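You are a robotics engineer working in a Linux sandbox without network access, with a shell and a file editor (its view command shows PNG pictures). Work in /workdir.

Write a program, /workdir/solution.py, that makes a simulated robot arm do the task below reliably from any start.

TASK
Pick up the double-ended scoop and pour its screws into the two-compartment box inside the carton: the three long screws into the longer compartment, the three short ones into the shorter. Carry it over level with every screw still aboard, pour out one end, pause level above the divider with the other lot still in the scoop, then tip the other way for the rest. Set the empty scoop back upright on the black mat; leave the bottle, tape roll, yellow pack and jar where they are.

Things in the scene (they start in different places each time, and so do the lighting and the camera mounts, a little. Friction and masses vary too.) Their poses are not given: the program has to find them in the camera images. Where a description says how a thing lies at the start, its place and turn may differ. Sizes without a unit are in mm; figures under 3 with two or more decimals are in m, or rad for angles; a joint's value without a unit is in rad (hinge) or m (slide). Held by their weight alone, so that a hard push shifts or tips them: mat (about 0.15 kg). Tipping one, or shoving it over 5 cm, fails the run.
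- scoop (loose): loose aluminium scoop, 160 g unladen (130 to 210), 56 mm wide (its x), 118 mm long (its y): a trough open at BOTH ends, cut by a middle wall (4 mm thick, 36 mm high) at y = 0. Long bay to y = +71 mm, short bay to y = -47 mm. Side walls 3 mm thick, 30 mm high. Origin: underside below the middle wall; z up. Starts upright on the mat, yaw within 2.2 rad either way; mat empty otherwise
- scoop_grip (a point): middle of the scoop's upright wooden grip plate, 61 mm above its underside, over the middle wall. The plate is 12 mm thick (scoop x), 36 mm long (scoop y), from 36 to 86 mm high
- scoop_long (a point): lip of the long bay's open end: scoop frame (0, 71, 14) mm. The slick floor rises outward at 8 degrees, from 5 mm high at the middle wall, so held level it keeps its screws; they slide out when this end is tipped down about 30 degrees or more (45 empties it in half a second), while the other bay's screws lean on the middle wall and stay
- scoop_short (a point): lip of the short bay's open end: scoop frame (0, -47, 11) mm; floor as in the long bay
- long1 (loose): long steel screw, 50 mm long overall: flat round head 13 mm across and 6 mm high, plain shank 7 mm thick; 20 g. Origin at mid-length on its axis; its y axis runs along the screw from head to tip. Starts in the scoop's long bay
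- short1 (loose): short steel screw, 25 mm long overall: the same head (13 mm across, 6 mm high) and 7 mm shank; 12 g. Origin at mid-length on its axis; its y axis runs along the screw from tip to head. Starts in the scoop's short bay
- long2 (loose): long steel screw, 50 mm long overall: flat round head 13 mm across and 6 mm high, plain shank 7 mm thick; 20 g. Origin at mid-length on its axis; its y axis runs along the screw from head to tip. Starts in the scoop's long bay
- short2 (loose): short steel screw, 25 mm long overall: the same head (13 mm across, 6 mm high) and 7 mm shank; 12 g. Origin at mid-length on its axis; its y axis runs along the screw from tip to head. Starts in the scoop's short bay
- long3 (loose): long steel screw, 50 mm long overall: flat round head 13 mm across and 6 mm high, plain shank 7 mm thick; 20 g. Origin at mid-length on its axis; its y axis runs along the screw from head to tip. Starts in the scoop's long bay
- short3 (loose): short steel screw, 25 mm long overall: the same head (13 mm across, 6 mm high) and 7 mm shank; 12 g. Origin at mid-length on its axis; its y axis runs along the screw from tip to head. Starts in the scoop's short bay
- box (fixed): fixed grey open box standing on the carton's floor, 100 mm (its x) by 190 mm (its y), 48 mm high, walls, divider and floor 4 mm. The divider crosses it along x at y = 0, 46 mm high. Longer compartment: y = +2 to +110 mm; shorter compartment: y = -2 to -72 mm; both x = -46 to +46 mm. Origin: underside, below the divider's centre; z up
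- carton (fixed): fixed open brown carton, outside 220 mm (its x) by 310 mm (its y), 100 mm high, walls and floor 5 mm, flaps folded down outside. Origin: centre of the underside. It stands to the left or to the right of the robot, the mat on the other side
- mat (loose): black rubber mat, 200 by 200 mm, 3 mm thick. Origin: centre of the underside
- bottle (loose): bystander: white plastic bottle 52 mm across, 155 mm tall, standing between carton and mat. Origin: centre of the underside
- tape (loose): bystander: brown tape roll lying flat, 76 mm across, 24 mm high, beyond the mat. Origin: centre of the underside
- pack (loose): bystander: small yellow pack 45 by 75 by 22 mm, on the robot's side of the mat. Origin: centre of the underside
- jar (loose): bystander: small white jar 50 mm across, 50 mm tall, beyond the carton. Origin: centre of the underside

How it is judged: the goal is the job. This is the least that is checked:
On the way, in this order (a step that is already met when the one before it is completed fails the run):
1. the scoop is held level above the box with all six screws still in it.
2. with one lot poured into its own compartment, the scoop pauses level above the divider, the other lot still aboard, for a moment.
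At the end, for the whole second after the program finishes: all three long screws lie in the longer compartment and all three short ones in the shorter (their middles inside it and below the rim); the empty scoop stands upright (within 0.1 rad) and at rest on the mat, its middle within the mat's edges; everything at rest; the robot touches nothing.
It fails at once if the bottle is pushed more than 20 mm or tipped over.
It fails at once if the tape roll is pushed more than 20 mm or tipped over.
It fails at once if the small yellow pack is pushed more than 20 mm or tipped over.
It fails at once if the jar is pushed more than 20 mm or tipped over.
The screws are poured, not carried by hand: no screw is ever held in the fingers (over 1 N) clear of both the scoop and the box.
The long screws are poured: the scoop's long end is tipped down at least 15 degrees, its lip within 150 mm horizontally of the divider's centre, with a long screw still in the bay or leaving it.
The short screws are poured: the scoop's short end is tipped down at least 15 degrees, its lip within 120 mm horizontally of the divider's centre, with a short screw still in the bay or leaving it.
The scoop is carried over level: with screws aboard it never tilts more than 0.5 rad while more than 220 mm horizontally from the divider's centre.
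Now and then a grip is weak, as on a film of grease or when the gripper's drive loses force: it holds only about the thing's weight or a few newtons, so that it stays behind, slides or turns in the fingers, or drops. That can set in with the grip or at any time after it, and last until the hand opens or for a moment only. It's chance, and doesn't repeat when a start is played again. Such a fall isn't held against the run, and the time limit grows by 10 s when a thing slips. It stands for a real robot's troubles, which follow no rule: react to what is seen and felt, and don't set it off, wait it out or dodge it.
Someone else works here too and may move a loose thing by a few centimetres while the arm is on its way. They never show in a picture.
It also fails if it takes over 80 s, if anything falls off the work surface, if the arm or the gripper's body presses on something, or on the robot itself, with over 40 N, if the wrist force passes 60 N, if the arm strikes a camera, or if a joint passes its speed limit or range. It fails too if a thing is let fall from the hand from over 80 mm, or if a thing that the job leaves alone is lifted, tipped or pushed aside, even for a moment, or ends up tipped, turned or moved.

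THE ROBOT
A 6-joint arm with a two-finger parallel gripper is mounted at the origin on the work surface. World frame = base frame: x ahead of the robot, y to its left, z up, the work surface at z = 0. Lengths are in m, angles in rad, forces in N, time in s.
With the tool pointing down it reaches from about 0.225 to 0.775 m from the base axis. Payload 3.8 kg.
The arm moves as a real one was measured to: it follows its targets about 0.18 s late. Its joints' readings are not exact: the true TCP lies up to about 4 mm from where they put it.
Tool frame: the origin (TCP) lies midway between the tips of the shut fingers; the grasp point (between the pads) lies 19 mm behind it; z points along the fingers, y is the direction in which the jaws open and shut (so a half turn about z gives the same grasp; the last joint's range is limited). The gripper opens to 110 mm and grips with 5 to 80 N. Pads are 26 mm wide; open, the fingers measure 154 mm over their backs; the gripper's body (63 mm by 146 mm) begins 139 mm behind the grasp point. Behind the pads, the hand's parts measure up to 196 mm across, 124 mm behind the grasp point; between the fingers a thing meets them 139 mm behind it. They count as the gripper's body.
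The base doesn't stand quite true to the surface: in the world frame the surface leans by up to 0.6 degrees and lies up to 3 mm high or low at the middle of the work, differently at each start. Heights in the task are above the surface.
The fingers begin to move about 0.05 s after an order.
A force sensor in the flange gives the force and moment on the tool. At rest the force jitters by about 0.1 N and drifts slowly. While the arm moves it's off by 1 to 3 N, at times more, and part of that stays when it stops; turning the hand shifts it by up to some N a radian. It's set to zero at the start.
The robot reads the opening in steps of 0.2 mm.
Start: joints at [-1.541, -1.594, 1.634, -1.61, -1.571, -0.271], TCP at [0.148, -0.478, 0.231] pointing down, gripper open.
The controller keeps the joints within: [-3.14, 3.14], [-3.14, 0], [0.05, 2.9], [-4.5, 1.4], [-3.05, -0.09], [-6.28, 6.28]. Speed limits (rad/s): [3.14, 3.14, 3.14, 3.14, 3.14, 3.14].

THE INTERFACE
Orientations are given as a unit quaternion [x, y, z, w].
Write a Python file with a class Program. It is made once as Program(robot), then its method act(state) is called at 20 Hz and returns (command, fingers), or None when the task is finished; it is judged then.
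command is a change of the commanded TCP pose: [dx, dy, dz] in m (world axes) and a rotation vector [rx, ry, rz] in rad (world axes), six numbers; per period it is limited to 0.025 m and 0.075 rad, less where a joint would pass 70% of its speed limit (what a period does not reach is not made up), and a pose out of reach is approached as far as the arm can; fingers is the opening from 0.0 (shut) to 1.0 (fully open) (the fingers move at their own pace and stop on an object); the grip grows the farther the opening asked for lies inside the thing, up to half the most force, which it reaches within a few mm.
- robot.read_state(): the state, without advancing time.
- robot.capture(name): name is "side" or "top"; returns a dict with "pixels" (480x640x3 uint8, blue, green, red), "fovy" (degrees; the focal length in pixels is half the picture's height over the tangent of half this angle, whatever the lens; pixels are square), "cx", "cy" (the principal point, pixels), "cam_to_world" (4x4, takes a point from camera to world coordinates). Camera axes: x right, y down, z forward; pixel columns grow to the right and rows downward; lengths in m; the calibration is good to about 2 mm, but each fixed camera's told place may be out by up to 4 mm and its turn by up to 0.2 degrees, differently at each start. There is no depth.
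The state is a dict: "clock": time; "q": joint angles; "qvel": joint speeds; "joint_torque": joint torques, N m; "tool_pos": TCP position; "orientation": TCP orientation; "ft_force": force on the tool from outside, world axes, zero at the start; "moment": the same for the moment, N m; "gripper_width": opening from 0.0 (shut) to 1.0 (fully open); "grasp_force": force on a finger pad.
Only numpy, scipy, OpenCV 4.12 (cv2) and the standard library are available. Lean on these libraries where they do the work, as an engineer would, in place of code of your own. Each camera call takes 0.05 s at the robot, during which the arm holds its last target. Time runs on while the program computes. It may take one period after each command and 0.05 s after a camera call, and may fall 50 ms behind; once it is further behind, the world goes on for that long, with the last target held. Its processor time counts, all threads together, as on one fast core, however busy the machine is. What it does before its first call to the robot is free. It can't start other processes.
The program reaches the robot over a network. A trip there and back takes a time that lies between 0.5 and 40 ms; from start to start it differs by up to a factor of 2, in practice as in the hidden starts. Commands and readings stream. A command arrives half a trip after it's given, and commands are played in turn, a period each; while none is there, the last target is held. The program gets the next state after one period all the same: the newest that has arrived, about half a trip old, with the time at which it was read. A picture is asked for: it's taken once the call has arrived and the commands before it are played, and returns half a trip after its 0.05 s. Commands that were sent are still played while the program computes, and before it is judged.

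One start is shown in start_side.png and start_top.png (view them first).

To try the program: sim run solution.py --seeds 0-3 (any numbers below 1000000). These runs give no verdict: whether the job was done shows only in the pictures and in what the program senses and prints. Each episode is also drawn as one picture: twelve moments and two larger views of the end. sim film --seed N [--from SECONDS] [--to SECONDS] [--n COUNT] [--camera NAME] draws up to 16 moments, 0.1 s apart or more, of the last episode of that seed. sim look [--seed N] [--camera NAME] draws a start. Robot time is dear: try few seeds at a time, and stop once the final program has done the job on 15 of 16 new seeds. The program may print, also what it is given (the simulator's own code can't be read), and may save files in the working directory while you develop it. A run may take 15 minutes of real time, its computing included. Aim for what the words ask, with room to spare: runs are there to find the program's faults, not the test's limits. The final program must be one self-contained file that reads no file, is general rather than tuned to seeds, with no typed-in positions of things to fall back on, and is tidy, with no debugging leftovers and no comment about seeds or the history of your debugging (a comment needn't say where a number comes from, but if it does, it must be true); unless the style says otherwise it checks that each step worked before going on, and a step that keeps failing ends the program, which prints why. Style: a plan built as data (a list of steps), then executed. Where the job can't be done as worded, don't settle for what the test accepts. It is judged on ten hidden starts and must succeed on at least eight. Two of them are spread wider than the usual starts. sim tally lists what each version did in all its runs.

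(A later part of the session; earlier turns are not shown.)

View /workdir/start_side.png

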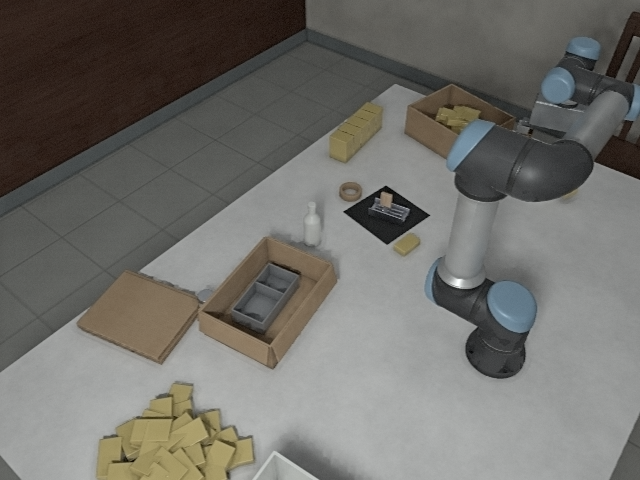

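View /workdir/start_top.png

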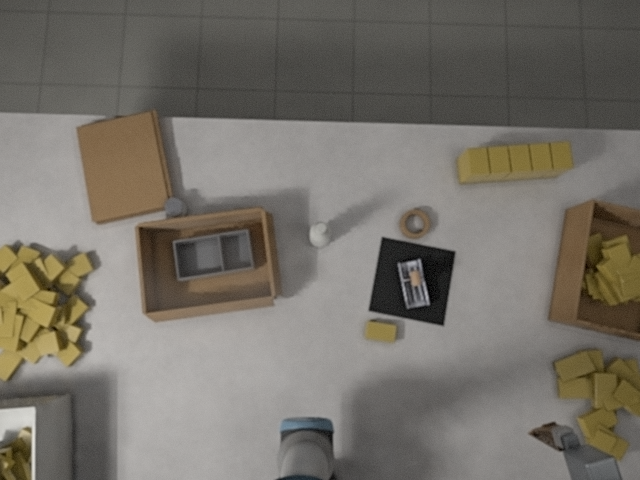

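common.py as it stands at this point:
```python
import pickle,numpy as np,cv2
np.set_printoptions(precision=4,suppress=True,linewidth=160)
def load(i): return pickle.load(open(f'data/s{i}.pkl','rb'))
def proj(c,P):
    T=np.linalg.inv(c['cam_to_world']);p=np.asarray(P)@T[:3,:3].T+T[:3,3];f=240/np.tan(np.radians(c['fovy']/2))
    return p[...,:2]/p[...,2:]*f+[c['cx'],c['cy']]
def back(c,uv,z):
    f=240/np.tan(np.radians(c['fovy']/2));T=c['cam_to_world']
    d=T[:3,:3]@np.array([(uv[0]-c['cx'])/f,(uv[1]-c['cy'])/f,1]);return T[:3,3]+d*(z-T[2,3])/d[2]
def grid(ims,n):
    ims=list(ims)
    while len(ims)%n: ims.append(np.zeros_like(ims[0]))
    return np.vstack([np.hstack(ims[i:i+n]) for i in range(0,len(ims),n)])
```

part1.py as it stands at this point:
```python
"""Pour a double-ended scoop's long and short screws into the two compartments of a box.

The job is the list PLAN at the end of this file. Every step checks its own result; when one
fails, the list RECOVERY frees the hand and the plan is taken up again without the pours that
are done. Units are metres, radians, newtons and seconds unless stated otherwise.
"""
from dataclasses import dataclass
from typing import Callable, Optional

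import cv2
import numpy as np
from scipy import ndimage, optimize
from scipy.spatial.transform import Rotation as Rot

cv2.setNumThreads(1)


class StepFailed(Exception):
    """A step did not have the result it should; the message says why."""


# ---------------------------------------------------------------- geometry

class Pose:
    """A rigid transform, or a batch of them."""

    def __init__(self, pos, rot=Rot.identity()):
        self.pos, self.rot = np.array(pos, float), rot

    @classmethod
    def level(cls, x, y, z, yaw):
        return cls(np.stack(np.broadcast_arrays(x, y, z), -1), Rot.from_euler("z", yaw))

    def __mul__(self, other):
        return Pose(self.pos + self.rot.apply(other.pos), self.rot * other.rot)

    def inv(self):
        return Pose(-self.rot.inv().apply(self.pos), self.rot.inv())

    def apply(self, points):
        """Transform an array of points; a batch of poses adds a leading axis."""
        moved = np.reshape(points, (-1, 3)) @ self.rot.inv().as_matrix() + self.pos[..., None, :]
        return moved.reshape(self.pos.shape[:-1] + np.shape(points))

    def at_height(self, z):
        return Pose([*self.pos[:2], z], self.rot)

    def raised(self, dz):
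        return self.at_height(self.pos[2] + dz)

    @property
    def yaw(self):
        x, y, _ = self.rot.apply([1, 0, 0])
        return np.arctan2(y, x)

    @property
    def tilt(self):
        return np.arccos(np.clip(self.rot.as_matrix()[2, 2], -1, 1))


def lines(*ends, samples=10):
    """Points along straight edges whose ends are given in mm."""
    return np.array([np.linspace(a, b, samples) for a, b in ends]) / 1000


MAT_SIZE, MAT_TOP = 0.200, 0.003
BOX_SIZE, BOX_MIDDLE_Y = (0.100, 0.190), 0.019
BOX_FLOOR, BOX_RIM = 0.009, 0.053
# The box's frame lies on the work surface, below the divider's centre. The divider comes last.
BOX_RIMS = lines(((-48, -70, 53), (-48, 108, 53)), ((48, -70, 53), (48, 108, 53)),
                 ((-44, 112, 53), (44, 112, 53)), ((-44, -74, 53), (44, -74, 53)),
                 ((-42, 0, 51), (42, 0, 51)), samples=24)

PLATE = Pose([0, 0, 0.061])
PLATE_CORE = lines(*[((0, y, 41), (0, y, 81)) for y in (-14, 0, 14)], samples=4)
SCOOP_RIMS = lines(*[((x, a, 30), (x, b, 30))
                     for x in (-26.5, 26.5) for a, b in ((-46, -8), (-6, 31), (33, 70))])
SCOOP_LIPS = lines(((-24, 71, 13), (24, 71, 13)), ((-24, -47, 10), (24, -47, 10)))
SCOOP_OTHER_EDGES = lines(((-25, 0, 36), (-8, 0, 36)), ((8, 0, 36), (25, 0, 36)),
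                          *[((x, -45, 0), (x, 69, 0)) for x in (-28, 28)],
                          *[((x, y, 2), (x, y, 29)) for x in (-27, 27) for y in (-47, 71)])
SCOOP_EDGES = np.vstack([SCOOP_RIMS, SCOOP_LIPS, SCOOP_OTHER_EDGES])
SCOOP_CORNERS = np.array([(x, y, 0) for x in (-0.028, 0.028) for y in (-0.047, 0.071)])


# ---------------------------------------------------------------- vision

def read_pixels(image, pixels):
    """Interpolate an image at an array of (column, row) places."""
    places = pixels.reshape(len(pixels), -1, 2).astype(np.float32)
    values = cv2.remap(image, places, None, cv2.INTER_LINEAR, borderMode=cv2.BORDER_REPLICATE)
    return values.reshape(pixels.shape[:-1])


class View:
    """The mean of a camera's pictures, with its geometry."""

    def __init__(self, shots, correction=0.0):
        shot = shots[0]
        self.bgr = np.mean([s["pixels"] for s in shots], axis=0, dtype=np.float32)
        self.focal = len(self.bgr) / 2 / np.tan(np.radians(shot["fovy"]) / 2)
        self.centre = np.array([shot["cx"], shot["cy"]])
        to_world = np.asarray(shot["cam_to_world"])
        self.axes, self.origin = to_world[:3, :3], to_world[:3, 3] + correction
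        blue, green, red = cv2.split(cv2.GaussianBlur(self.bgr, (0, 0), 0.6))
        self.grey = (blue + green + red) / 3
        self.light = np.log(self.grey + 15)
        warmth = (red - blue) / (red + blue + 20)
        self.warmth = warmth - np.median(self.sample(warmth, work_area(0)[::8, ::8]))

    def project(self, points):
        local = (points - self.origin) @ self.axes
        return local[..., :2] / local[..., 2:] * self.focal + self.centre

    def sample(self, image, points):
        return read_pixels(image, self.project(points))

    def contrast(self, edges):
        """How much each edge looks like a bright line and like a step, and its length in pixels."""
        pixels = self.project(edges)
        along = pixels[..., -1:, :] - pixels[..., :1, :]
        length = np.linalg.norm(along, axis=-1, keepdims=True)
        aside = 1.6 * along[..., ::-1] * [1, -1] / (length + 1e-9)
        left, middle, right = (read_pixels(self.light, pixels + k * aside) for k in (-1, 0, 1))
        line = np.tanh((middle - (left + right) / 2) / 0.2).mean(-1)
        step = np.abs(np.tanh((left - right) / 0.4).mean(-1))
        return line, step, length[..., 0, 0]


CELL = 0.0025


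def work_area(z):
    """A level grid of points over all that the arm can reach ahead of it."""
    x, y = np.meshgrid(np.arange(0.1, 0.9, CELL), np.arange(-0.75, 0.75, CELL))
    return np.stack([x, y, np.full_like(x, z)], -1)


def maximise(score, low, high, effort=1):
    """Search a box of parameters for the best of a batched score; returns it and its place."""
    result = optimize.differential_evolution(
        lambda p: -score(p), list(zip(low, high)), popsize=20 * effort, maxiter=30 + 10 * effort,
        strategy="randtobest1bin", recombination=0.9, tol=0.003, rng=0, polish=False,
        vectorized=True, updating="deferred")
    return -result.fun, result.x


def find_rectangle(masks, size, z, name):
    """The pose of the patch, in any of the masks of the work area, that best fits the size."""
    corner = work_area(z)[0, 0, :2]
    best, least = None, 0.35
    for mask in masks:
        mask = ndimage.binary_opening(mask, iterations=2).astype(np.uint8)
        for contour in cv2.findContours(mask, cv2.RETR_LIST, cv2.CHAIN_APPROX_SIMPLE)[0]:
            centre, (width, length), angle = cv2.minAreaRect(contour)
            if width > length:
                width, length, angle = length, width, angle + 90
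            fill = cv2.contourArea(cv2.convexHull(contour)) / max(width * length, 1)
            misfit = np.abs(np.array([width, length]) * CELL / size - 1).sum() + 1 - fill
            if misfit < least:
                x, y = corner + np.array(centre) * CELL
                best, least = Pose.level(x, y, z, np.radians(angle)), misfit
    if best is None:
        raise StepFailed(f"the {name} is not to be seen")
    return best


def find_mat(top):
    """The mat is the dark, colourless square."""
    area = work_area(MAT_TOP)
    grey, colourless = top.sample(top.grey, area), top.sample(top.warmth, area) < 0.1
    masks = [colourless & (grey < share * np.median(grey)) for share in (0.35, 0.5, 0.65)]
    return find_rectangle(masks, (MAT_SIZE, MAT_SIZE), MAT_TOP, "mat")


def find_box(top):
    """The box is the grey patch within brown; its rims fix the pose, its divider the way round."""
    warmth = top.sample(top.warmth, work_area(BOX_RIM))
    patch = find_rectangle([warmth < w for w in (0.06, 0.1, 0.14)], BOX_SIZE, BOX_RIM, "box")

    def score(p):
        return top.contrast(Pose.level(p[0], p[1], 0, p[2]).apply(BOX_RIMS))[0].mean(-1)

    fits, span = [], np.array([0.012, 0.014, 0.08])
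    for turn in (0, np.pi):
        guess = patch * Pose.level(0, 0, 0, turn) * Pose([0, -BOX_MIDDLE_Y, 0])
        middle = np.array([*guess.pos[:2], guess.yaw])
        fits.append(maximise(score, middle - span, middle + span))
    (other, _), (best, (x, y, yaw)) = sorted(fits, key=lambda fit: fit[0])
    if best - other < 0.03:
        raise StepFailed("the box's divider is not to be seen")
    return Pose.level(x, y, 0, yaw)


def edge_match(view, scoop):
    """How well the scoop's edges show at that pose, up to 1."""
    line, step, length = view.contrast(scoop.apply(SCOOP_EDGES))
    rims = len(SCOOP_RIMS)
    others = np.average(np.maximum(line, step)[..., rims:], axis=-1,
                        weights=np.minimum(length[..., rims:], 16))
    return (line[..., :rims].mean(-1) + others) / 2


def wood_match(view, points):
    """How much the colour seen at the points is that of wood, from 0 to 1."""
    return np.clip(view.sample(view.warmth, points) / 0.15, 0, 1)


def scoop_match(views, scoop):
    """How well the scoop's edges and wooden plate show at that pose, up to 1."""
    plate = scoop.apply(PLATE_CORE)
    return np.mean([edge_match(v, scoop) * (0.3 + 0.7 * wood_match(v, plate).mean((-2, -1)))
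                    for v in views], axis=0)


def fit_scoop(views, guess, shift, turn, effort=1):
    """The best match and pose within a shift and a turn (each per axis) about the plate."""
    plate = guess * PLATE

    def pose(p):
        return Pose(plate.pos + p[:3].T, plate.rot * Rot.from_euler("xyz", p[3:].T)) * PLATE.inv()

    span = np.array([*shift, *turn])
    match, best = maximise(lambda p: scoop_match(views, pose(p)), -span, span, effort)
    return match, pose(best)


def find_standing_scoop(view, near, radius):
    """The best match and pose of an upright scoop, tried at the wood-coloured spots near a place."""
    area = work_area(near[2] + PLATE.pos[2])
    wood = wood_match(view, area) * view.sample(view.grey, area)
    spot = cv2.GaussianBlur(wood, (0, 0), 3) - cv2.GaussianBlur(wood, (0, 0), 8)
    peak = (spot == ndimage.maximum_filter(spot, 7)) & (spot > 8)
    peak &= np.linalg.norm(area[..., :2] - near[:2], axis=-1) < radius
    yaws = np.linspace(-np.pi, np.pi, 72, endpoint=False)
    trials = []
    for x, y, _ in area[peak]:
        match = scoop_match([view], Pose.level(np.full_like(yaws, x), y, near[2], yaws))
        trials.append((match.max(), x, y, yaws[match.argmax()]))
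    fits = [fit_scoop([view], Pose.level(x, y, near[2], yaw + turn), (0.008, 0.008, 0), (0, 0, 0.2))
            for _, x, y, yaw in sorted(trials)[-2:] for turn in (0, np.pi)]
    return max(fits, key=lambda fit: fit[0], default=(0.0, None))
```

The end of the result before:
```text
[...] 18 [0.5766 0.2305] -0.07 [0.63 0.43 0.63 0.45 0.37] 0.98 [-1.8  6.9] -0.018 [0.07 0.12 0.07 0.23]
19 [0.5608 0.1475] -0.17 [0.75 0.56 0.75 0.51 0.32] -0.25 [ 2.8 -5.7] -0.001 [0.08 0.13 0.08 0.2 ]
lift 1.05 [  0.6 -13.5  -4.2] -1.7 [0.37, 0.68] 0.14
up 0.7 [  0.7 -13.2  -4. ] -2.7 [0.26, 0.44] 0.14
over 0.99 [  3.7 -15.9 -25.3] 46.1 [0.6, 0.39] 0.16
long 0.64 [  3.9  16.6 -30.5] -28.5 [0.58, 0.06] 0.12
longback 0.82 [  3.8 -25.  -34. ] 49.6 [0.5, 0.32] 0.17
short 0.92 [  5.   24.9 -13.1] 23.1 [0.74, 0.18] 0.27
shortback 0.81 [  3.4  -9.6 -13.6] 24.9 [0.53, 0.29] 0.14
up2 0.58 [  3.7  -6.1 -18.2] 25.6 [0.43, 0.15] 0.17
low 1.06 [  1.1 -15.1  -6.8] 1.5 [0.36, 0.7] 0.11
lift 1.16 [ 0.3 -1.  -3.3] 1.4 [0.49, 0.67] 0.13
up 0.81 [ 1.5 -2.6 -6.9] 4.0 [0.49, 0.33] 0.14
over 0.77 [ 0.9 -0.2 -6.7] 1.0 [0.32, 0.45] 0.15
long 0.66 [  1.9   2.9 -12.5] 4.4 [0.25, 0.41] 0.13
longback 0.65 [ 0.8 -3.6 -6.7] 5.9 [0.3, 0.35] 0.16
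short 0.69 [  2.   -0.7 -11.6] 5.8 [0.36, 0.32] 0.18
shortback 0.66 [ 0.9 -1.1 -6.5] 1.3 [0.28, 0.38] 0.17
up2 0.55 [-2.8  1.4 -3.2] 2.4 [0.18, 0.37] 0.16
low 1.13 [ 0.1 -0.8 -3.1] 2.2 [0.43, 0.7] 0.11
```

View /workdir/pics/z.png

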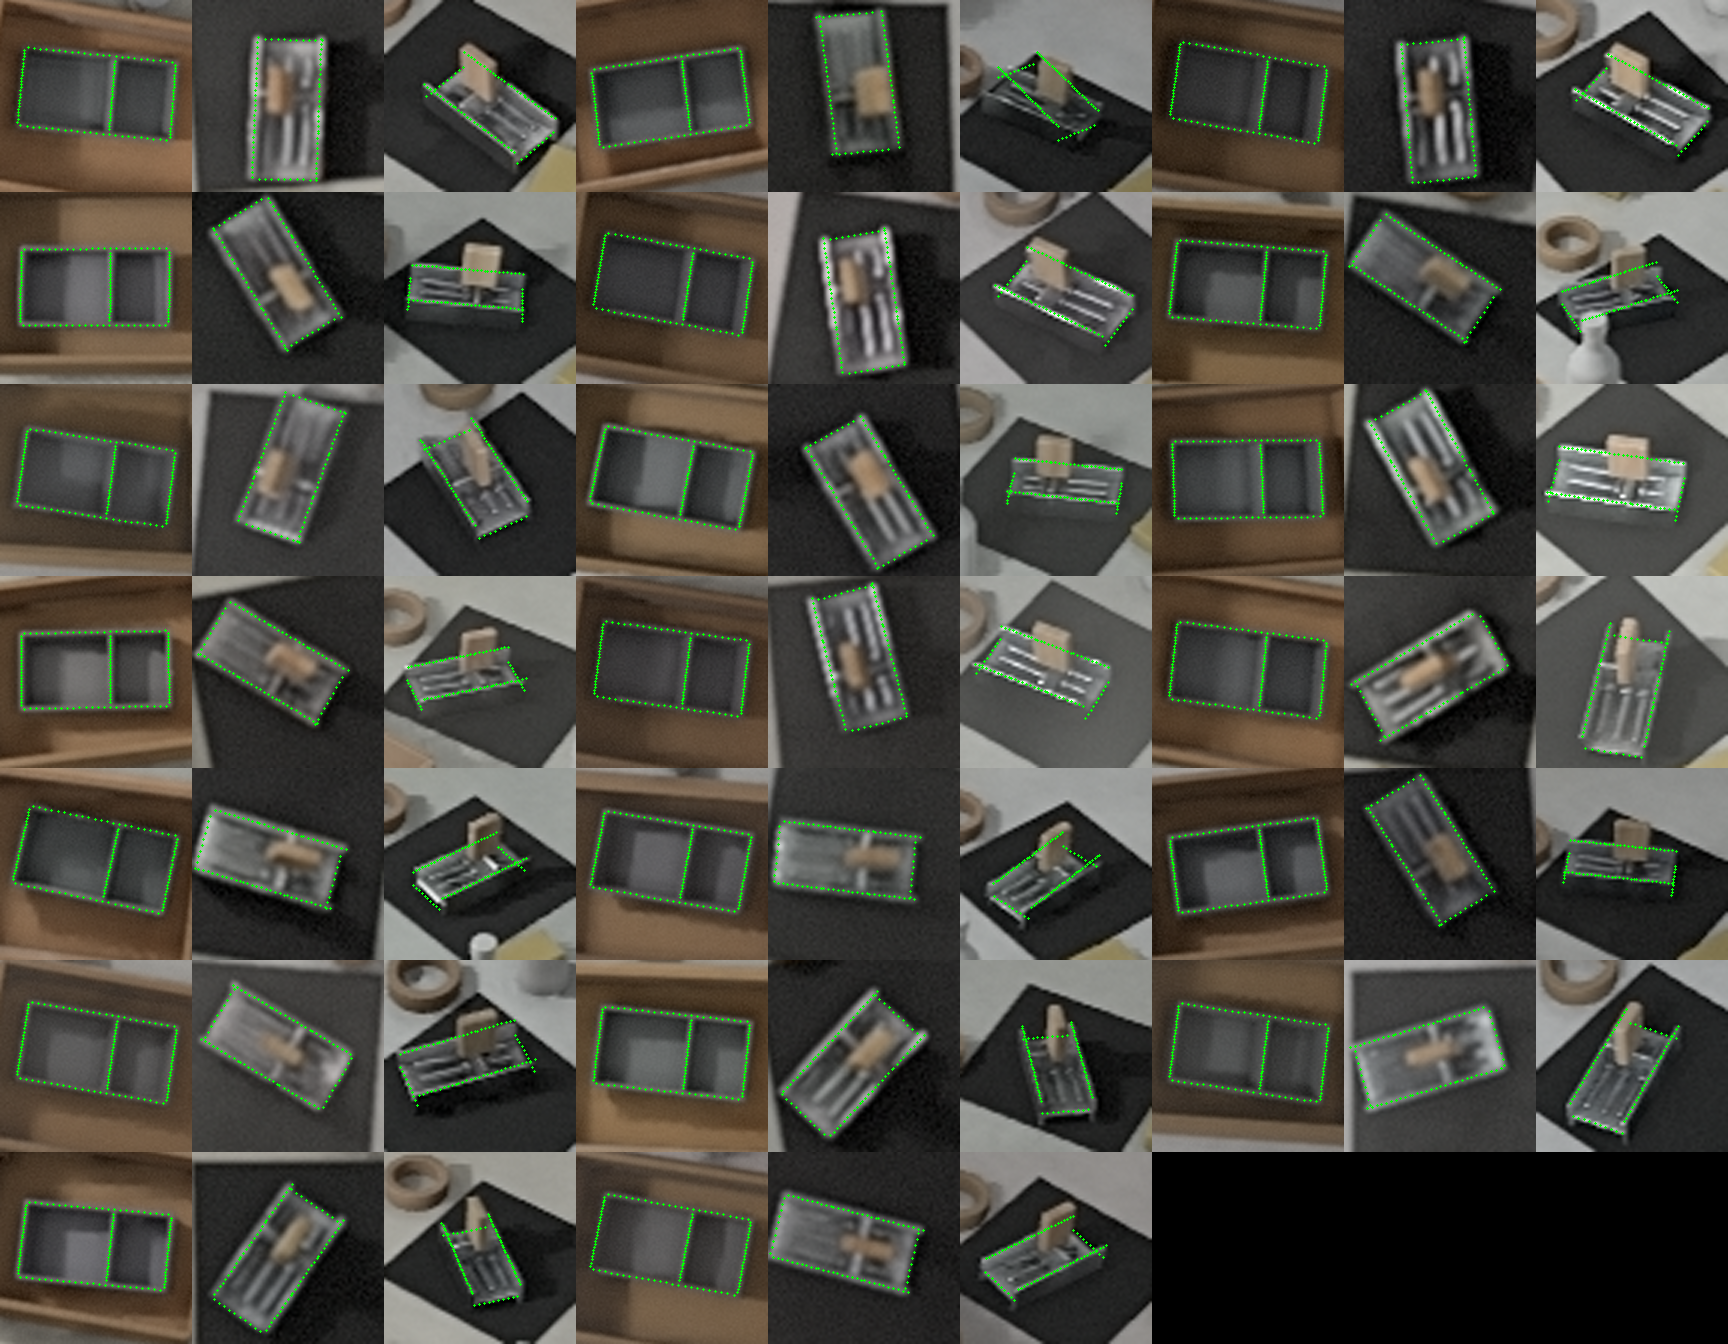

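```bash
cd /workdir; cat > kin.py <<'E'
from common import *
from part1 import *
def fk(q,p):
    d=[p[0],0,0,p[3],p[4],p[5]];a=[0,-p[1],-p[2],0,0,0];al=[np.pi/2,0,0,np.pi/2,-np.pi/2,0]
    T=np.diag([-1.,-1,1,1]);o=[]
    for i in range(6):
        c,s,ca,sa=np.cos(q[i]),np.sin(q[i]),np.cos(al[i]),np.sin(al[i])
        T=T@np.array([[c,-s*ca,s*sa,a[i]*c],[s,c*ca,-c*sa,a[i]*s],[0,sa,ca,d[i]],[0,0,0,1]]);o.append(T)
    return o
L=pickle.load(open('log/t_143.pkl','rb'))[0][::10]+pickle.load(open('log/t_-389.pkl','rb'))[0][::10]
r=optimize.least_squares(lambda p:np.ravel([fk(s['q'],p)[-1][:3,3]-s['tool_pos'] for s in L]),[.16,.425,.392,.13,.1,.35]);p=r.x;print(p,abs(r.fun).max())
off=Rot.from_matrix(fk(L[0]['q'],p)[-1][:3,:3]).inv()*Rot.from_quat(L[0]['orientation']);print(off.as_rotvec())
GRIP=Pose([0,0,0.046],Rot.from_matrix([[0,1,0],[1,0,0],[0,0,-1]]))
def ik(P,q):
    def f(q):
        T=fk(q,p)[-1];return np.r_[T[:3,3]-P.pos,(Rot.from_matrix(T[:3,:3])*off*P.rot.inv()).as_rotvec()]
    r=optimize.least_squares(f,q);return r.x,abs(r.fun).max()
for x,y,yaw in[(.563,-.354,-.13),(.539,-.372,.04),(.45,-.39,-.16),(.66,.167,.16),(.577,.23,-.07),(.42,.34,-.17),(.6,-.4,.25),(.66,.25,-.25),(.70,-.2,.3),(.36,-.15,0),(.36,.12,0),(.35,-.42,.2),(.35,.38,-.2)]:
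    B=Pose.level(x,y,0,yaw);q0,_=ik(B.raised(.08)*GRIP,[np.arctan2(y,x)-.2,-1.3,1.6,-1.8,-1.57,1.5])
    for lip,ly,sg in((np.array([0,.071,.014]),.036,-1),(np.array([0,-.047,.011]),-.024,1)):
        q=q0
        for a in(.4,.87):
            r=Rot.from_euler('x',sg*a);q,e=ik(B*Pose(np.array([0,ly,.068])-r.apply(lip),r)*GRIP,q)
        print((x,y,yaw),sg,q.round(2),round(e,3),[T[2,3].round(2).item() for T in fk(q,p)])
E
python3 kin.py
```

```text
[0.163  0.425  0.392  0.134  0.1    0.3413] 1.0994261057106769e-11
[0.     0.     1.5708]
(0.563, -0.354, -0.13) -1 [-0.36 -1.17  1.76 -2.42 -2.41  1.23] 0.0 [0.16, 0.55, 0.34, 0.34, 0.36, 0.14]
(0.563, -0.354, -0.13) 1 [-1.04 -0.61  0.6  -0.8  -1.08  0.46] 0.0 [0.16, 0.41, 0.41, 0.41, 0.35, 0.13]
(0.539, -0.372, 0.04) -1 [-0.43 -1.26  1.95 -2.76 -2.32  0.9 ] 0.0 [0.16, 0.57, 0.32, 0.32, 0.36, 0.14]
(0.539, -0.372, 0.04) 1 [-1.03 -0.38  0.13 -0.52 -1.19  0.34] 0.0 [0.16, 0.32, 0.42, 0.42, 0.35, 0.13]
(0.45, -0.39, -0.16) -1 [-0.5  -1.34  2.04 -2.64 -2.37  1.07] 0.0 [0.16, 0.58, 0.33, 0.33, 0.36, 0.14]
(0.45, -0.39, -0.16) 1 [-1.2  -0.76  0.85 -0.87 -1.17  0.36] 0.0 [0.16, 0.45, 0.42, 0.42, 0.35, 0.13]
(0.66, 0.167, 0.16) -1 [ 0.44 -0.88  1.13 -1.5  -2.4   1.99] 0.0 [0.16, 0.49, 0.39, 0.39, 0.36, 0.14]
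(0.66, 0.167, 0.16) 1 [-0.34 -0.97  1.27 -1.35 -0.84  0.86] 0.0 [0.16, 0.51, 0.4, 0.4, 0.35, 0.13]
(0.577, 0.23, -0.07) -1 [ 0.53 -0.8   0.92 -1.1  -2.25  2.39] 0.0 [0.16, 0.47, 0.42, 0.42, 0.36, 0.14]
(0.577, 0.23, -0.07) 1 [-0.33 -1.31  1.84 -1.8  -0.74  1.18] 0.0 [0.16, 0.57, 0.38, 0.38, 0.35, 0.13]
(0.42, 0.34, -0.17) -1 [ 0.74 -0.81  0.9  -0.91 -2.06  2.68] 0.0 [0.16, 0.47, 0.43, 0.43, 0.36, 0.14]
(0.42, 0.34, -0.17) 1 [-0.2  -1.72  2.36 -2.18 -0.7   1.53] 0.0 [0.16, 0.58, 0.35, 0.35, 0.35, 0.13]
(0.6, -0.4, 0.25) -1 [-0.49 -1.19  1.91 -2.96 -2.17  0.61] 0.0 [0.16, 0.56, 0.3, 0.3, 0.36, 0.14]
(0.6, -0.4, 0.25) 1 [-0.94 -0.29 -0.   -0.47 -1.28  0.26] 0.059 [0.16, 0.29, 0.4, 0.4, 0.33, 0.1]
(0.66, 0.25, -0.25) -1 [ 0.46 -0.32 -0.   -0.61 -2.19  2.49] 0.019 [0.16, 0.3, 0.42, 0.42, 0.36, 0.14]
(0.66, 0.25, -0.25) 1 [-0.27 -1.22  1.79 -2.13 -0.7   1.54] 0.0 [0.16, 0.56, 0.35, 0.35, 0.35, 0.13]
(0.7, -0.2, 0.3) -1 [-0.12 -1.1   1.7  -2.62 -2.35  0.97] 0.0 [0.16, 0.54, 0.32, 0.32, 0.36, 0.14]
(0.7, -0.2, 0.3) 1 [-0.7  -0.3  -0.   -0.5  -1.13  0.4 ] 0.038 [0.16, 0.29, 0.4, 0.4, 0.33, 0.11]
(0.36, -0.15, 0) -1 [-0.02 -1.73  2.33 -2.2  -2.44  1.53] 0.0 [0.16, 0.58, 0.36, 0.36, 0.36, 0.14]
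(0.36, -0.15, 0) 1 [-1.12 -1.29  1.69 -1.15 -1.23  0.31] 0.0 [0.16, 0.57, 0.42, 0.42, 0.35, 0.13]
(0.36, 0.12, 0) -1 [ 0.58 -1.39  1.82 -1.43 -2.26  2.36] 0.0 [0.16, 0.58, 0.42, 0.42, 0.36, 0.14]
(0.36, 0.12, 0) 1 [-0.77 -1.71  2.17 -1.34 -0.99  0.59] 0.0 [0.16, 0.58, 0.41, 0.41, 0.35, 0.13]
(0.35, -0.42, 0.2) -1 [-0.89 -1.62  2.48 -3.24 -1.93  0.33] 0.0 [0.16, 0.59, 0.29, 0.29, 0.36, 0.14]
(0.35, -0.42, 0.2) 1 [-1.21 -0.65  0.65 -0.7  -1.45  0.1 ] 0.0 [0.16, 0.42, 0.42, 0.42, 0.35, 0.13]
(0.35, 0.38, -0.2) -1 [ 0.84 -0.81  0.9  -0.87 -1.97  2.78] 0.0 [0.16, 0.47, 0.43, 0.43, 0.36, 0.14]
(0.35, 0.38, -0.2) 1 [-0.1  -1.89  2.52 -2.32 -0.71  1.72] 0.0 [0.16, 0.57, 0.34, 0.34, 0.35, 0.13]
```

```bash
cd /workdir; cat > part2.py <<'E'


def stayed_put(before, after, point):
    """Whether the patch around a point is found again at the same place in a later view."""
    centre = tuple(before.project(point))
    patch = cv2.getRectSubPix(before.light, (17, 17), centre)
    around = cv2.getRectSubPix(after.light, (25, 25), centre)
    _, likeness, _, place = cv2.minMaxLoc(cv2.matchTemplate(around, patch, cv2.TM_CCOEFF_NORMED))
    return likeness > 0.85 and place == (4, 4)


# ---------------------------------------------------------------- the arm

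PERIOD = 0.05
JAW_TRAVEL = 0.110
CONTACT_FORCE = 12.0
SHOULDER_HEIGHT, UPPER_ARM, FOREARM = 0.163, 0.425, 0.392
WRIST_OFFSET, WRIST_LINK, WRIST_TO_TCP = 0.134, 0.100, 0.3413


def elbow_angle(tcp):
    """How far the elbow is bent at a TCP pose; zero at full stretch and beyond."""
    pointing = tcp.rot.apply([0, 0, 1])
    wrist = tcp.pos - WRIST_TO_TCP * pointing - [0, 0, SHOULDER_HEIGHT]
    base = np.arctan2(wrist[1], wrist[0]) - np.arcsin(min(WRIST_OFFSET / np.hypot(*wrist[:2]), 1))
    sideways = np.array([-np.sin(base), np.cos(base), 0])
    link = np.cross(pointing, sideways)
    span = wrist - WRIST_OFFSET * sideways - WRIST_LINK * link / np.linalg.norm(link)
    cosine = (span @ span - UPPER_ARM**2 - FOREARM**2) / (2 * UPPER_ARM * FOREARM)
    return np.arccos(np.clip(cosine, -1, 1))


def arc(start, end):
    """The path from pose to pose that goes around the base, as a function of 0..1."""
    a, b = (np.array([np.hypot(x, y), np.arctan2(y, x), z]) for x, y, z in (start.pos, end.pos))
    turn = (end.rot * start.rot.inv()).as_rotvec()

    def path(u):
        radius, bearing, z = a + u * (b - a)
        return Pose([radius * np.cos(bearing), radius * np.sin(bearing), z],
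                    Rot.from_rotvec(u * turn) * start.rot)

    return path


def ease(u):
    """Rise smoothly from 0 to 1 as u does."""
    return (1 - np.cos(np.pi * np.clip(u, 0, 1))) / 2


class Arm:
    """Motions, written as generators that yield one (command, fingers) per period."""

    def __init__(self, state):
        self.state = state
        self.target = self.pose
        self.opening = JAW_TRAVEL
        self.carrying = False

    @property
    def pose(self):
        return Pose(self.state["tool_pos"], Rot.from_quat(self.state["orientation"]))

    @property
    def force(self):
        return np.array(self.state["ft_force"])

    @property
    def gap(self):
        return self.state["gripper_width"] * JAW_TRAVEL

    @property
    def pinching(self):
        """Whether something as thick as the scoop's plate is between the fingers."""
        return 0.005 < self.gap < 0.015

    def command(self, pose):
        change = np.r_[pose.pos - self.target.pos, (pose.rot * self.target.rot.inv()).as_rotvec()]
        self.target = pose
        yield change, self.opening / JAW_TRAVEL
        if self.carrying and not self.pinching:
            self.carrying = False
            raise StepFailed("the scoop has left the fingers")

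    def wait(self, seconds):
        for _ in range(round(seconds / PERIOD)):
            yield from self.command(self.target)

    def follow(self, path, speed=0.4, turn_rate=1.2, acceleration=0.8):
        """Ease along a path within the given limits, and back away from any contact."""
        poses = [path(u) for u in ease(np.linspace(0, 1, 13))]
        shifts = [np.linalg.norm(b.pos - a.pos) for a, b in zip(poses, poses[1:])]
        turns = [(b.rot * a.rot.inv()).magnitude() for a, b in zip(poses, poses[1:])]
        seconds = max(len(shifts) * max(shifts) / speed, len(turns) * max(turns) / turn_rate,
                      np.pi * np.sqrt(sum(shifts) / 2 / acceleration), PERIOD)
        forces, trail = deque([self.force], maxlen=20), deque([self.target], maxlen=8)
        for u in ease(np.linspace(0, 1, int(np.ceil(seconds / PERIOD)) + 1)[1:]):
            yield from self.command(path(u))
            if np.linalg.norm(self.force - forces[0]) > CONTACT_FORCE:
                for pose in reversed(trail):
                    yield from self.command(pose)
                raise StepFailed("the hand met something")
            forces.append(self.force)
            trail.append(self.target)

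    def move(self, pose, **limits):
        yield from self.follow(arc(self.target, pose), **limits)

    def halt(self):
        """Come to rest and take the pose reached as the target."""
        yield from self.wait(0.5)
        if np.linalg.norm(self.pose.pos - self.target.pos) > 0.003 \
                or (self.pose.rot * self.target.rot.inv()).magnitude() > 0.02:
            self.target = self.pose

    def reach(self, pose, **limits):
        """Move to a pose, stop, and check that it is reached."""
        for _ in range(2):
            yield from self.move(pose, **limits)
            commanded = self.target
            yield from self.halt()
            if self.target is commanded:
                return
        raise StepFailed("the arm did not reach its target")

    def touch_down(self, expected_z):
        """Sink until the load is borne from below, slowest near the expected height."""
        forces = deque([self.force[2]], maxlen=12)
        while self.force[2] - np.median(forces) < 5.0:
            height = self.target.pos[2] - expected_z
            if height < -0.012:
                raise StepFailed("the scoop met no support")
            forces.append(self.force[2])
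            yield from self.command(self.target.raised(-PERIOD * (0.010 if height > 0.002 else 0.003)))
        yield from self.command(self.target.at_height(self.pose.pos[2] + 0.0003))
        yield from self.wait(0.2)

    def set_jaws(self, opening, seconds):
        for self.opening in np.linspace(self.gap, opening, round(seconds / PERIOD)):
            yield from self.command(self.target)
        yield from self.wait(0.25)


# ---------------------------------------------------------------- the steps

@dataclass(frozen=True)
class Lot:
    """Three screws, their bay in the scoop and their compartment in the box."""
    name: str
    side: int       # sign of y, both in the scoop and in the box
    lip: tuple      # in the scoop's frame
    depth: float    # of the compartment, from the divider's centre to its end wall
    lead: float     # the lip stays this far short of the compartment's middle


LONG = Lot("long", +1, (0, 0.071, 0.014), 0.110, 0.020)
SHORT = Lot("short", -1, (0, -0.047, 0.011), 0.072, 0.011)

# The TCP in the scoop's frame, either way round: jaws across the plate, tips above the middle wall.
GRIPS = [Pose([0, 0, 0.047], Rot.from_euler("xz", [np.pi, turn])) for turn in (np.pi / 2, -np.pi / 2)]
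JAWS_OPEN = 0.052
TRAVEL_HEIGHT = 0.245     # of the TCP; the scoop then clears the bottle
HOVER = 0.110             # of the TCP above its grip, leaving the plate in the side camera's view
LEVEL_HEIGHT = 0.090      # of the scoop's underside while it is held level above the box
POUR_HEIGHT = BOX_RIM + 0.008
POUR_TILT = np.radians(52)
LEAST_ELBOW_ANGLE = 0.5


def pouring_pose(lot, swing, u):
    """The scoop in the box's frame, from level above the divider (u = 0) to fully tipped (u = 1).

    The lip is in place, and the swing about the vertical done, before the screws begin to slide.
    """
    tilt = u * POUR_TILT
    aimed = ease(tilt / 0.5)
    rot = Rot.from_euler("xz", [-lot.side * tilt, aimed * swing])
    aim = lot.side * np.array([lot.lead * np.sin(swing), lot.depth / 2 - lot.lead * np.cos(swing), 0])
    lip = (1 - aimed) * np.array(lot.lip) + aimed * aim
    lowest = LEVEL_HEIGHT + (POUR_HEIGHT - LEVEL_HEIGHT) * ease(tilt / 0.7)
    return Pose(lip - rot.apply(lot.lip), rot).at_height(lowest - rot.apply(SCOOP_CORNERS)[:, 2].min())


class Job:
    """What is known of the scene, and the steps that plans are made of."""

    def __init__(self, robot):
        self.robot = robot
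        self.arm = Arm(robot.read_state())
        self.home = self.arm.pose
        self.views = self.box = self.mat = self.scoop = self.grip = None
        self.poured = set()

    def look(self, shots=1):
        """Views from the top and the side camera."""
        return [View([self.robot.capture(name) for _ in range(shots)]) for name in ("top", "side")]

    def rise(self):
        yield from self.arm.move(self.arm.target.at_height(TRAVEL_HEIGHT))

    def travel(self, pose):
        """Go up, across and down to a TCP pose."""
        yield from self.rise()
        yield from self.arm.move(pose.at_height(TRAVEL_HEIGHT))
        yield from self.arm.reach(pose)

    def park(self):
        """Swing the arm back to where it started, out of the top camera's way."""
        yield from self.rise()
        here, there = self.arm.target, self.home.pos
        swing = np.arctan2(there[1], there[0]) - np.arctan2(here.pos[1], here.pos[0])
        yield from self.arm.reach(Pose(there, Rot.from_euler("z", swing) * here.rot), speed=0.47)

    def survey(self):
        yield from self.arm.wait(PERIOD)
        self.views = top, _ = self.look(2)
        self.box = self.box or find_box(top)
        self.mat = find_mat(top)
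        match, self.scoop = find_standing_scoop(top, self.mat.pos, 1.0)
        if match < 0.35:
            raise StepFailed("the scoop is not to be seen")

    def wrist_winding(self, grip):
        """How far the last joint is wound up, at the scoop and at the box, with that grip."""
        q = self.arm.state["q"]
        at_scoop = q[5] - q[0] - ((self.scoop * grip).rot * self.arm.pose.rot.inv()).as_rotvec()[2]
        at_box = at_scoop - (self.box.rot * self.scoop.rot.inv()).as_rotvec()[2]
        return max(abs(at_scoop), abs(at_box))

    def approach(self):
        self.grip = min(GRIPS, key=self.wrist_winding)
        self.arm.opening = JAWS_OPEN
        yield from self.travel(self.scoop * self.grip.raised(HOVER))
        if not any(stayed_put(a, b, (self.scoop * PLATE).pos) for a, b in zip(self.views, self.look())):
            raise StepFailed("the scoop is not where it was")

    def grasp(self):
        yield from self.arm.move(self.scoop * self.grip.raised(0.05))
        yield from self.arm.reach(self.scoop * self.grip, speed=0.08)
        yield from self.arm.set_jaws(0.0, 0.8)
        if not self.arm.pinching:
            raise StepFailed("the fingers did not close on the plate")
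        self.arm.carrying = True

    def lift(self):
        yield from self.arm.reach(self.arm.target.raised(0.025))
        self.look()

    def carry(self):
        yield from self.travel(self.box.raised(LEVEL_HEIGHT) * self.grip)

    def pause(self):
        yield from self.arm.wait(0.8)
        self.look(2)

    def pour(self, lot):
        def tcp(swing, u):
            return self.box * pouring_pose(lot, swing, u) * self.grip

        swings = sorted(np.linspace(-1.2, 1.2, 25), key=abs)
        swing = next((s for s in swings if elbow_angle(tcp(s, 1)) > LEAST_ELBOW_ANGLE), None)
        if swing is None:
            raise StepFailed("the pour is out of reach")
        yield from self.arm.follow(lambda u: tcp(swing, u), turn_rate=0.6 + abs(swing) / 2)
        yield from self.arm.wait(0.8)
        self.look()
        yield from self.arm.follow(lambda u: tcp(swing, 1 - u), turn_rate=0.9)
        yield from self.arm.reach(tcp(swing, 0))
        self.poured.add(lot)

    def set_down(self):
        place = Pose(self.mat.pos, self.box.rot) * self.grip
        yield from self.travel(place.raised(0.035))
        self.look()
        self.arm.carrying = False
        yield from self.arm.touch_down(place.pos[2])
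        yield from self.arm.set_jaws(JAWS_OPEN, 0.5)

    def free_hand(self):
        self.arm.carrying = False
        yield from self.arm.halt()
        self.look()
        if self.arm.pinching:
            yield from self.set_down()

    def inspect(self):
        yield from self.survey()


# ---------------------------------------------------------------- the plan

@dataclass(frozen=True)
class Step:
    name: str
    action: Callable
    lot: Optional[Lot] = None


PLAN = [
    Step("survey", Job.survey),
    Step("approach", Job.approach),
    Step("grasp", Job.grasp),
    Step("lift", Job.lift),
    Step("carry", Job.carry),
    Step("hold", Job.pause),
    Step("pour long", Job.pour, LONG),
    Step("pause", Job.pause),
    Step("pour short", Job.pour, SHORT),
    Step("pause2", Job.pause),
    Step("set down", Job.set_down),
    Step("park", Job.park),
    Step("inspect", Job.inspect),
]
RECOVERY = [Step("free", Job.free_hand), Step("park", Job.park)]
TRIES = 3


class Program:
    def __init__(self, robot):
        self.job = Job(robot)
        self.commands = self.execute()

    def act(self, state):
        self.job.arm.state = state
        return next(self.commands, None)

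    def execute(self):
        steps, failures = deque(PLAN), Counter()
        while steps:
            step = steps.popleft()
            if step.lot in self.job.poured:
                continue
            try:
                yield from step.action(self.job, *([step.lot] if step.lot else []))
            except StepFailed as why:
                failures[step.name] += 1
                print(f"Step '{step.name}' failed: {why}.")
                if failures[step.name] == TRIES:
                    print(f"Giving up after {TRIES} tries.")
                    return
                steps = deque(RECOVERY + PLAN)
        print("Done.")
E
sed -i 's/^from dataclasses/from collections import Counter, deque\nfrom dataclasses/' part1.py
cat > wrap.py <<'E'


import pickle as _pk, zlib as _z
_P=Program
class _R:
    def __init__(s,r,o): s.r,s.o=r,o
    def read_state(s): return s.r.read_state()
    def capture(s,n):
        c=s.r.capture(n);s.o.I.append((s.o.tag(),s.o.st,n,c,s.o.p.job.grip and (s.o.p.job.grip.pos,s.o.p.job.grip.rot)));return c
class Program:
    def __init__(s,robot): s.L=[];s.I=[];s.p=_P(_R(robot,s));s.t0={}
    def tag(s):
        f=s.p.commands.gi_frame
        return f.f_locals['step'].name if f and 'step' in f.f_locals else ''
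    def fault(s,c): return c
    def act(s,st):
        s.st=st
        try: c=s.p.act(st)
        except Exception:
            import traceback;print(traceback.format_exc());c=None
        s.t0.setdefault(s.tag(),st['clock'])
        if c is not None: c=s.fault(c)
        s.L.append(dict(st,tag=s.tag(),c=c))
        if c is None or (st['clock']>78.5 and not hasattr(s,'late')):
            s.late=1;n='%08x'%_z.crc32(s.I[0][3]['cam_to_world'].tobytes());_pk.dump((s.L,s.I),open('/workdir/log/%s.pkl'%n,'wb'));print('LOG',n)
        return c
E
cat > go.sh <<'E'
#!/bin/bash
# go.sh seeds [fault file] [log prefix]
cd /workdir; cat solution.py wrap.py $2 > dev.py; sim run dev.py --seeds $1 > o.txt; grep -v -e LOG -e printed: o.txt | sed 's/peaks (.*limit)://'
python3 - <<P
import re,os
for b in open('o.txt').read().split('\nseed '):
    m=re.search(r'(\d+):.*?LOG (\w+)',b,re.S)
    if m: os.rename(f'log/{m[2]}.pkl',f'log/${3:-r}{m[1]}.pkl')
P
E
chmod +x go.sh; cat part1.py part2.py > solution.py; python3 - <<'E'
import solution as S, pickle
for s in pickle.load(open('log/t_143.pkl','rb'))[0][::80]: print(S.elbow_angle(S.Arm(s).pose)-s['q'][2],end=' ')
E
./go.sh 5-12
```

```text
4.440892098500626e-16 -2.220446049250313e-16 0.0 -2.220446049250313e-16 -2.220446049250313e-16 -6.661338147750939e-16 0.0 -4.440892098500626e-16 4.440892098500626e-16 seed 5: ran (41.85 s, 0.55 s of it while the program computed)
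   {'wrist_N': 6.23, 'joint_speed': 0.26}
    Done.
seed 6: ran (45.74 s, 0.49 s of it while the program computed)
   {'wrist_N': 6.07, 'joint_speed': 0.56}
    Done.
seed 7: ran (42.85 s, 0.57 s of it while the program computed)
   {'wrist_N': 6.45, 'joint_speed': 0.5}
    Done.
seed 8: ran (45.09 s, 0.52 s of it while the program computed)
   {'wrist_N': 5.75, 'joint_speed': 0.4}
    Done.
seed 9: ran (41.62 s, 0.53 s of it while the program computed)
   {'wrist_N': 6.23, 'joint_speed': 0.26}
    Done.
seed 10: ran (43.73 s, 0.49 s of it while the program computed)
   {'wrist_N': 5.47, 'joint_speed': 0.51}
    Done.
seed 11: ran (45.63 s, 0.44 s of it while the program computed)
   {'wrist_N': 7.21, 'joint_speed': 0.29}
    Done.
seed 12: ran (42.53 s, 0.47 s of it while the program computed)
   {'wrist_N': 6.1, 'joint_speed': 0.3}
    Done.
seed 5 drawn, picture: /workdir/pics/film_30_5.png
seed 6 drawn, picture: /workdir/pics/film_30_6.png
seed 7 drawn, picture: /workdir/pics/film_30_7.png
seed 8 drawn, picture: /workdir/pics/film_30_8.png
seed 9 drawn, picture: /workdir/pics/film_30_9.png
seed 10 drawn, picture: /workdir/pics/film_30_10.png
seed 11 drawn, picture: /workdir/pics/film_30_11.png
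seed 12 drawn, picture: /workdir/pics/film_30_12.png
8 run
```

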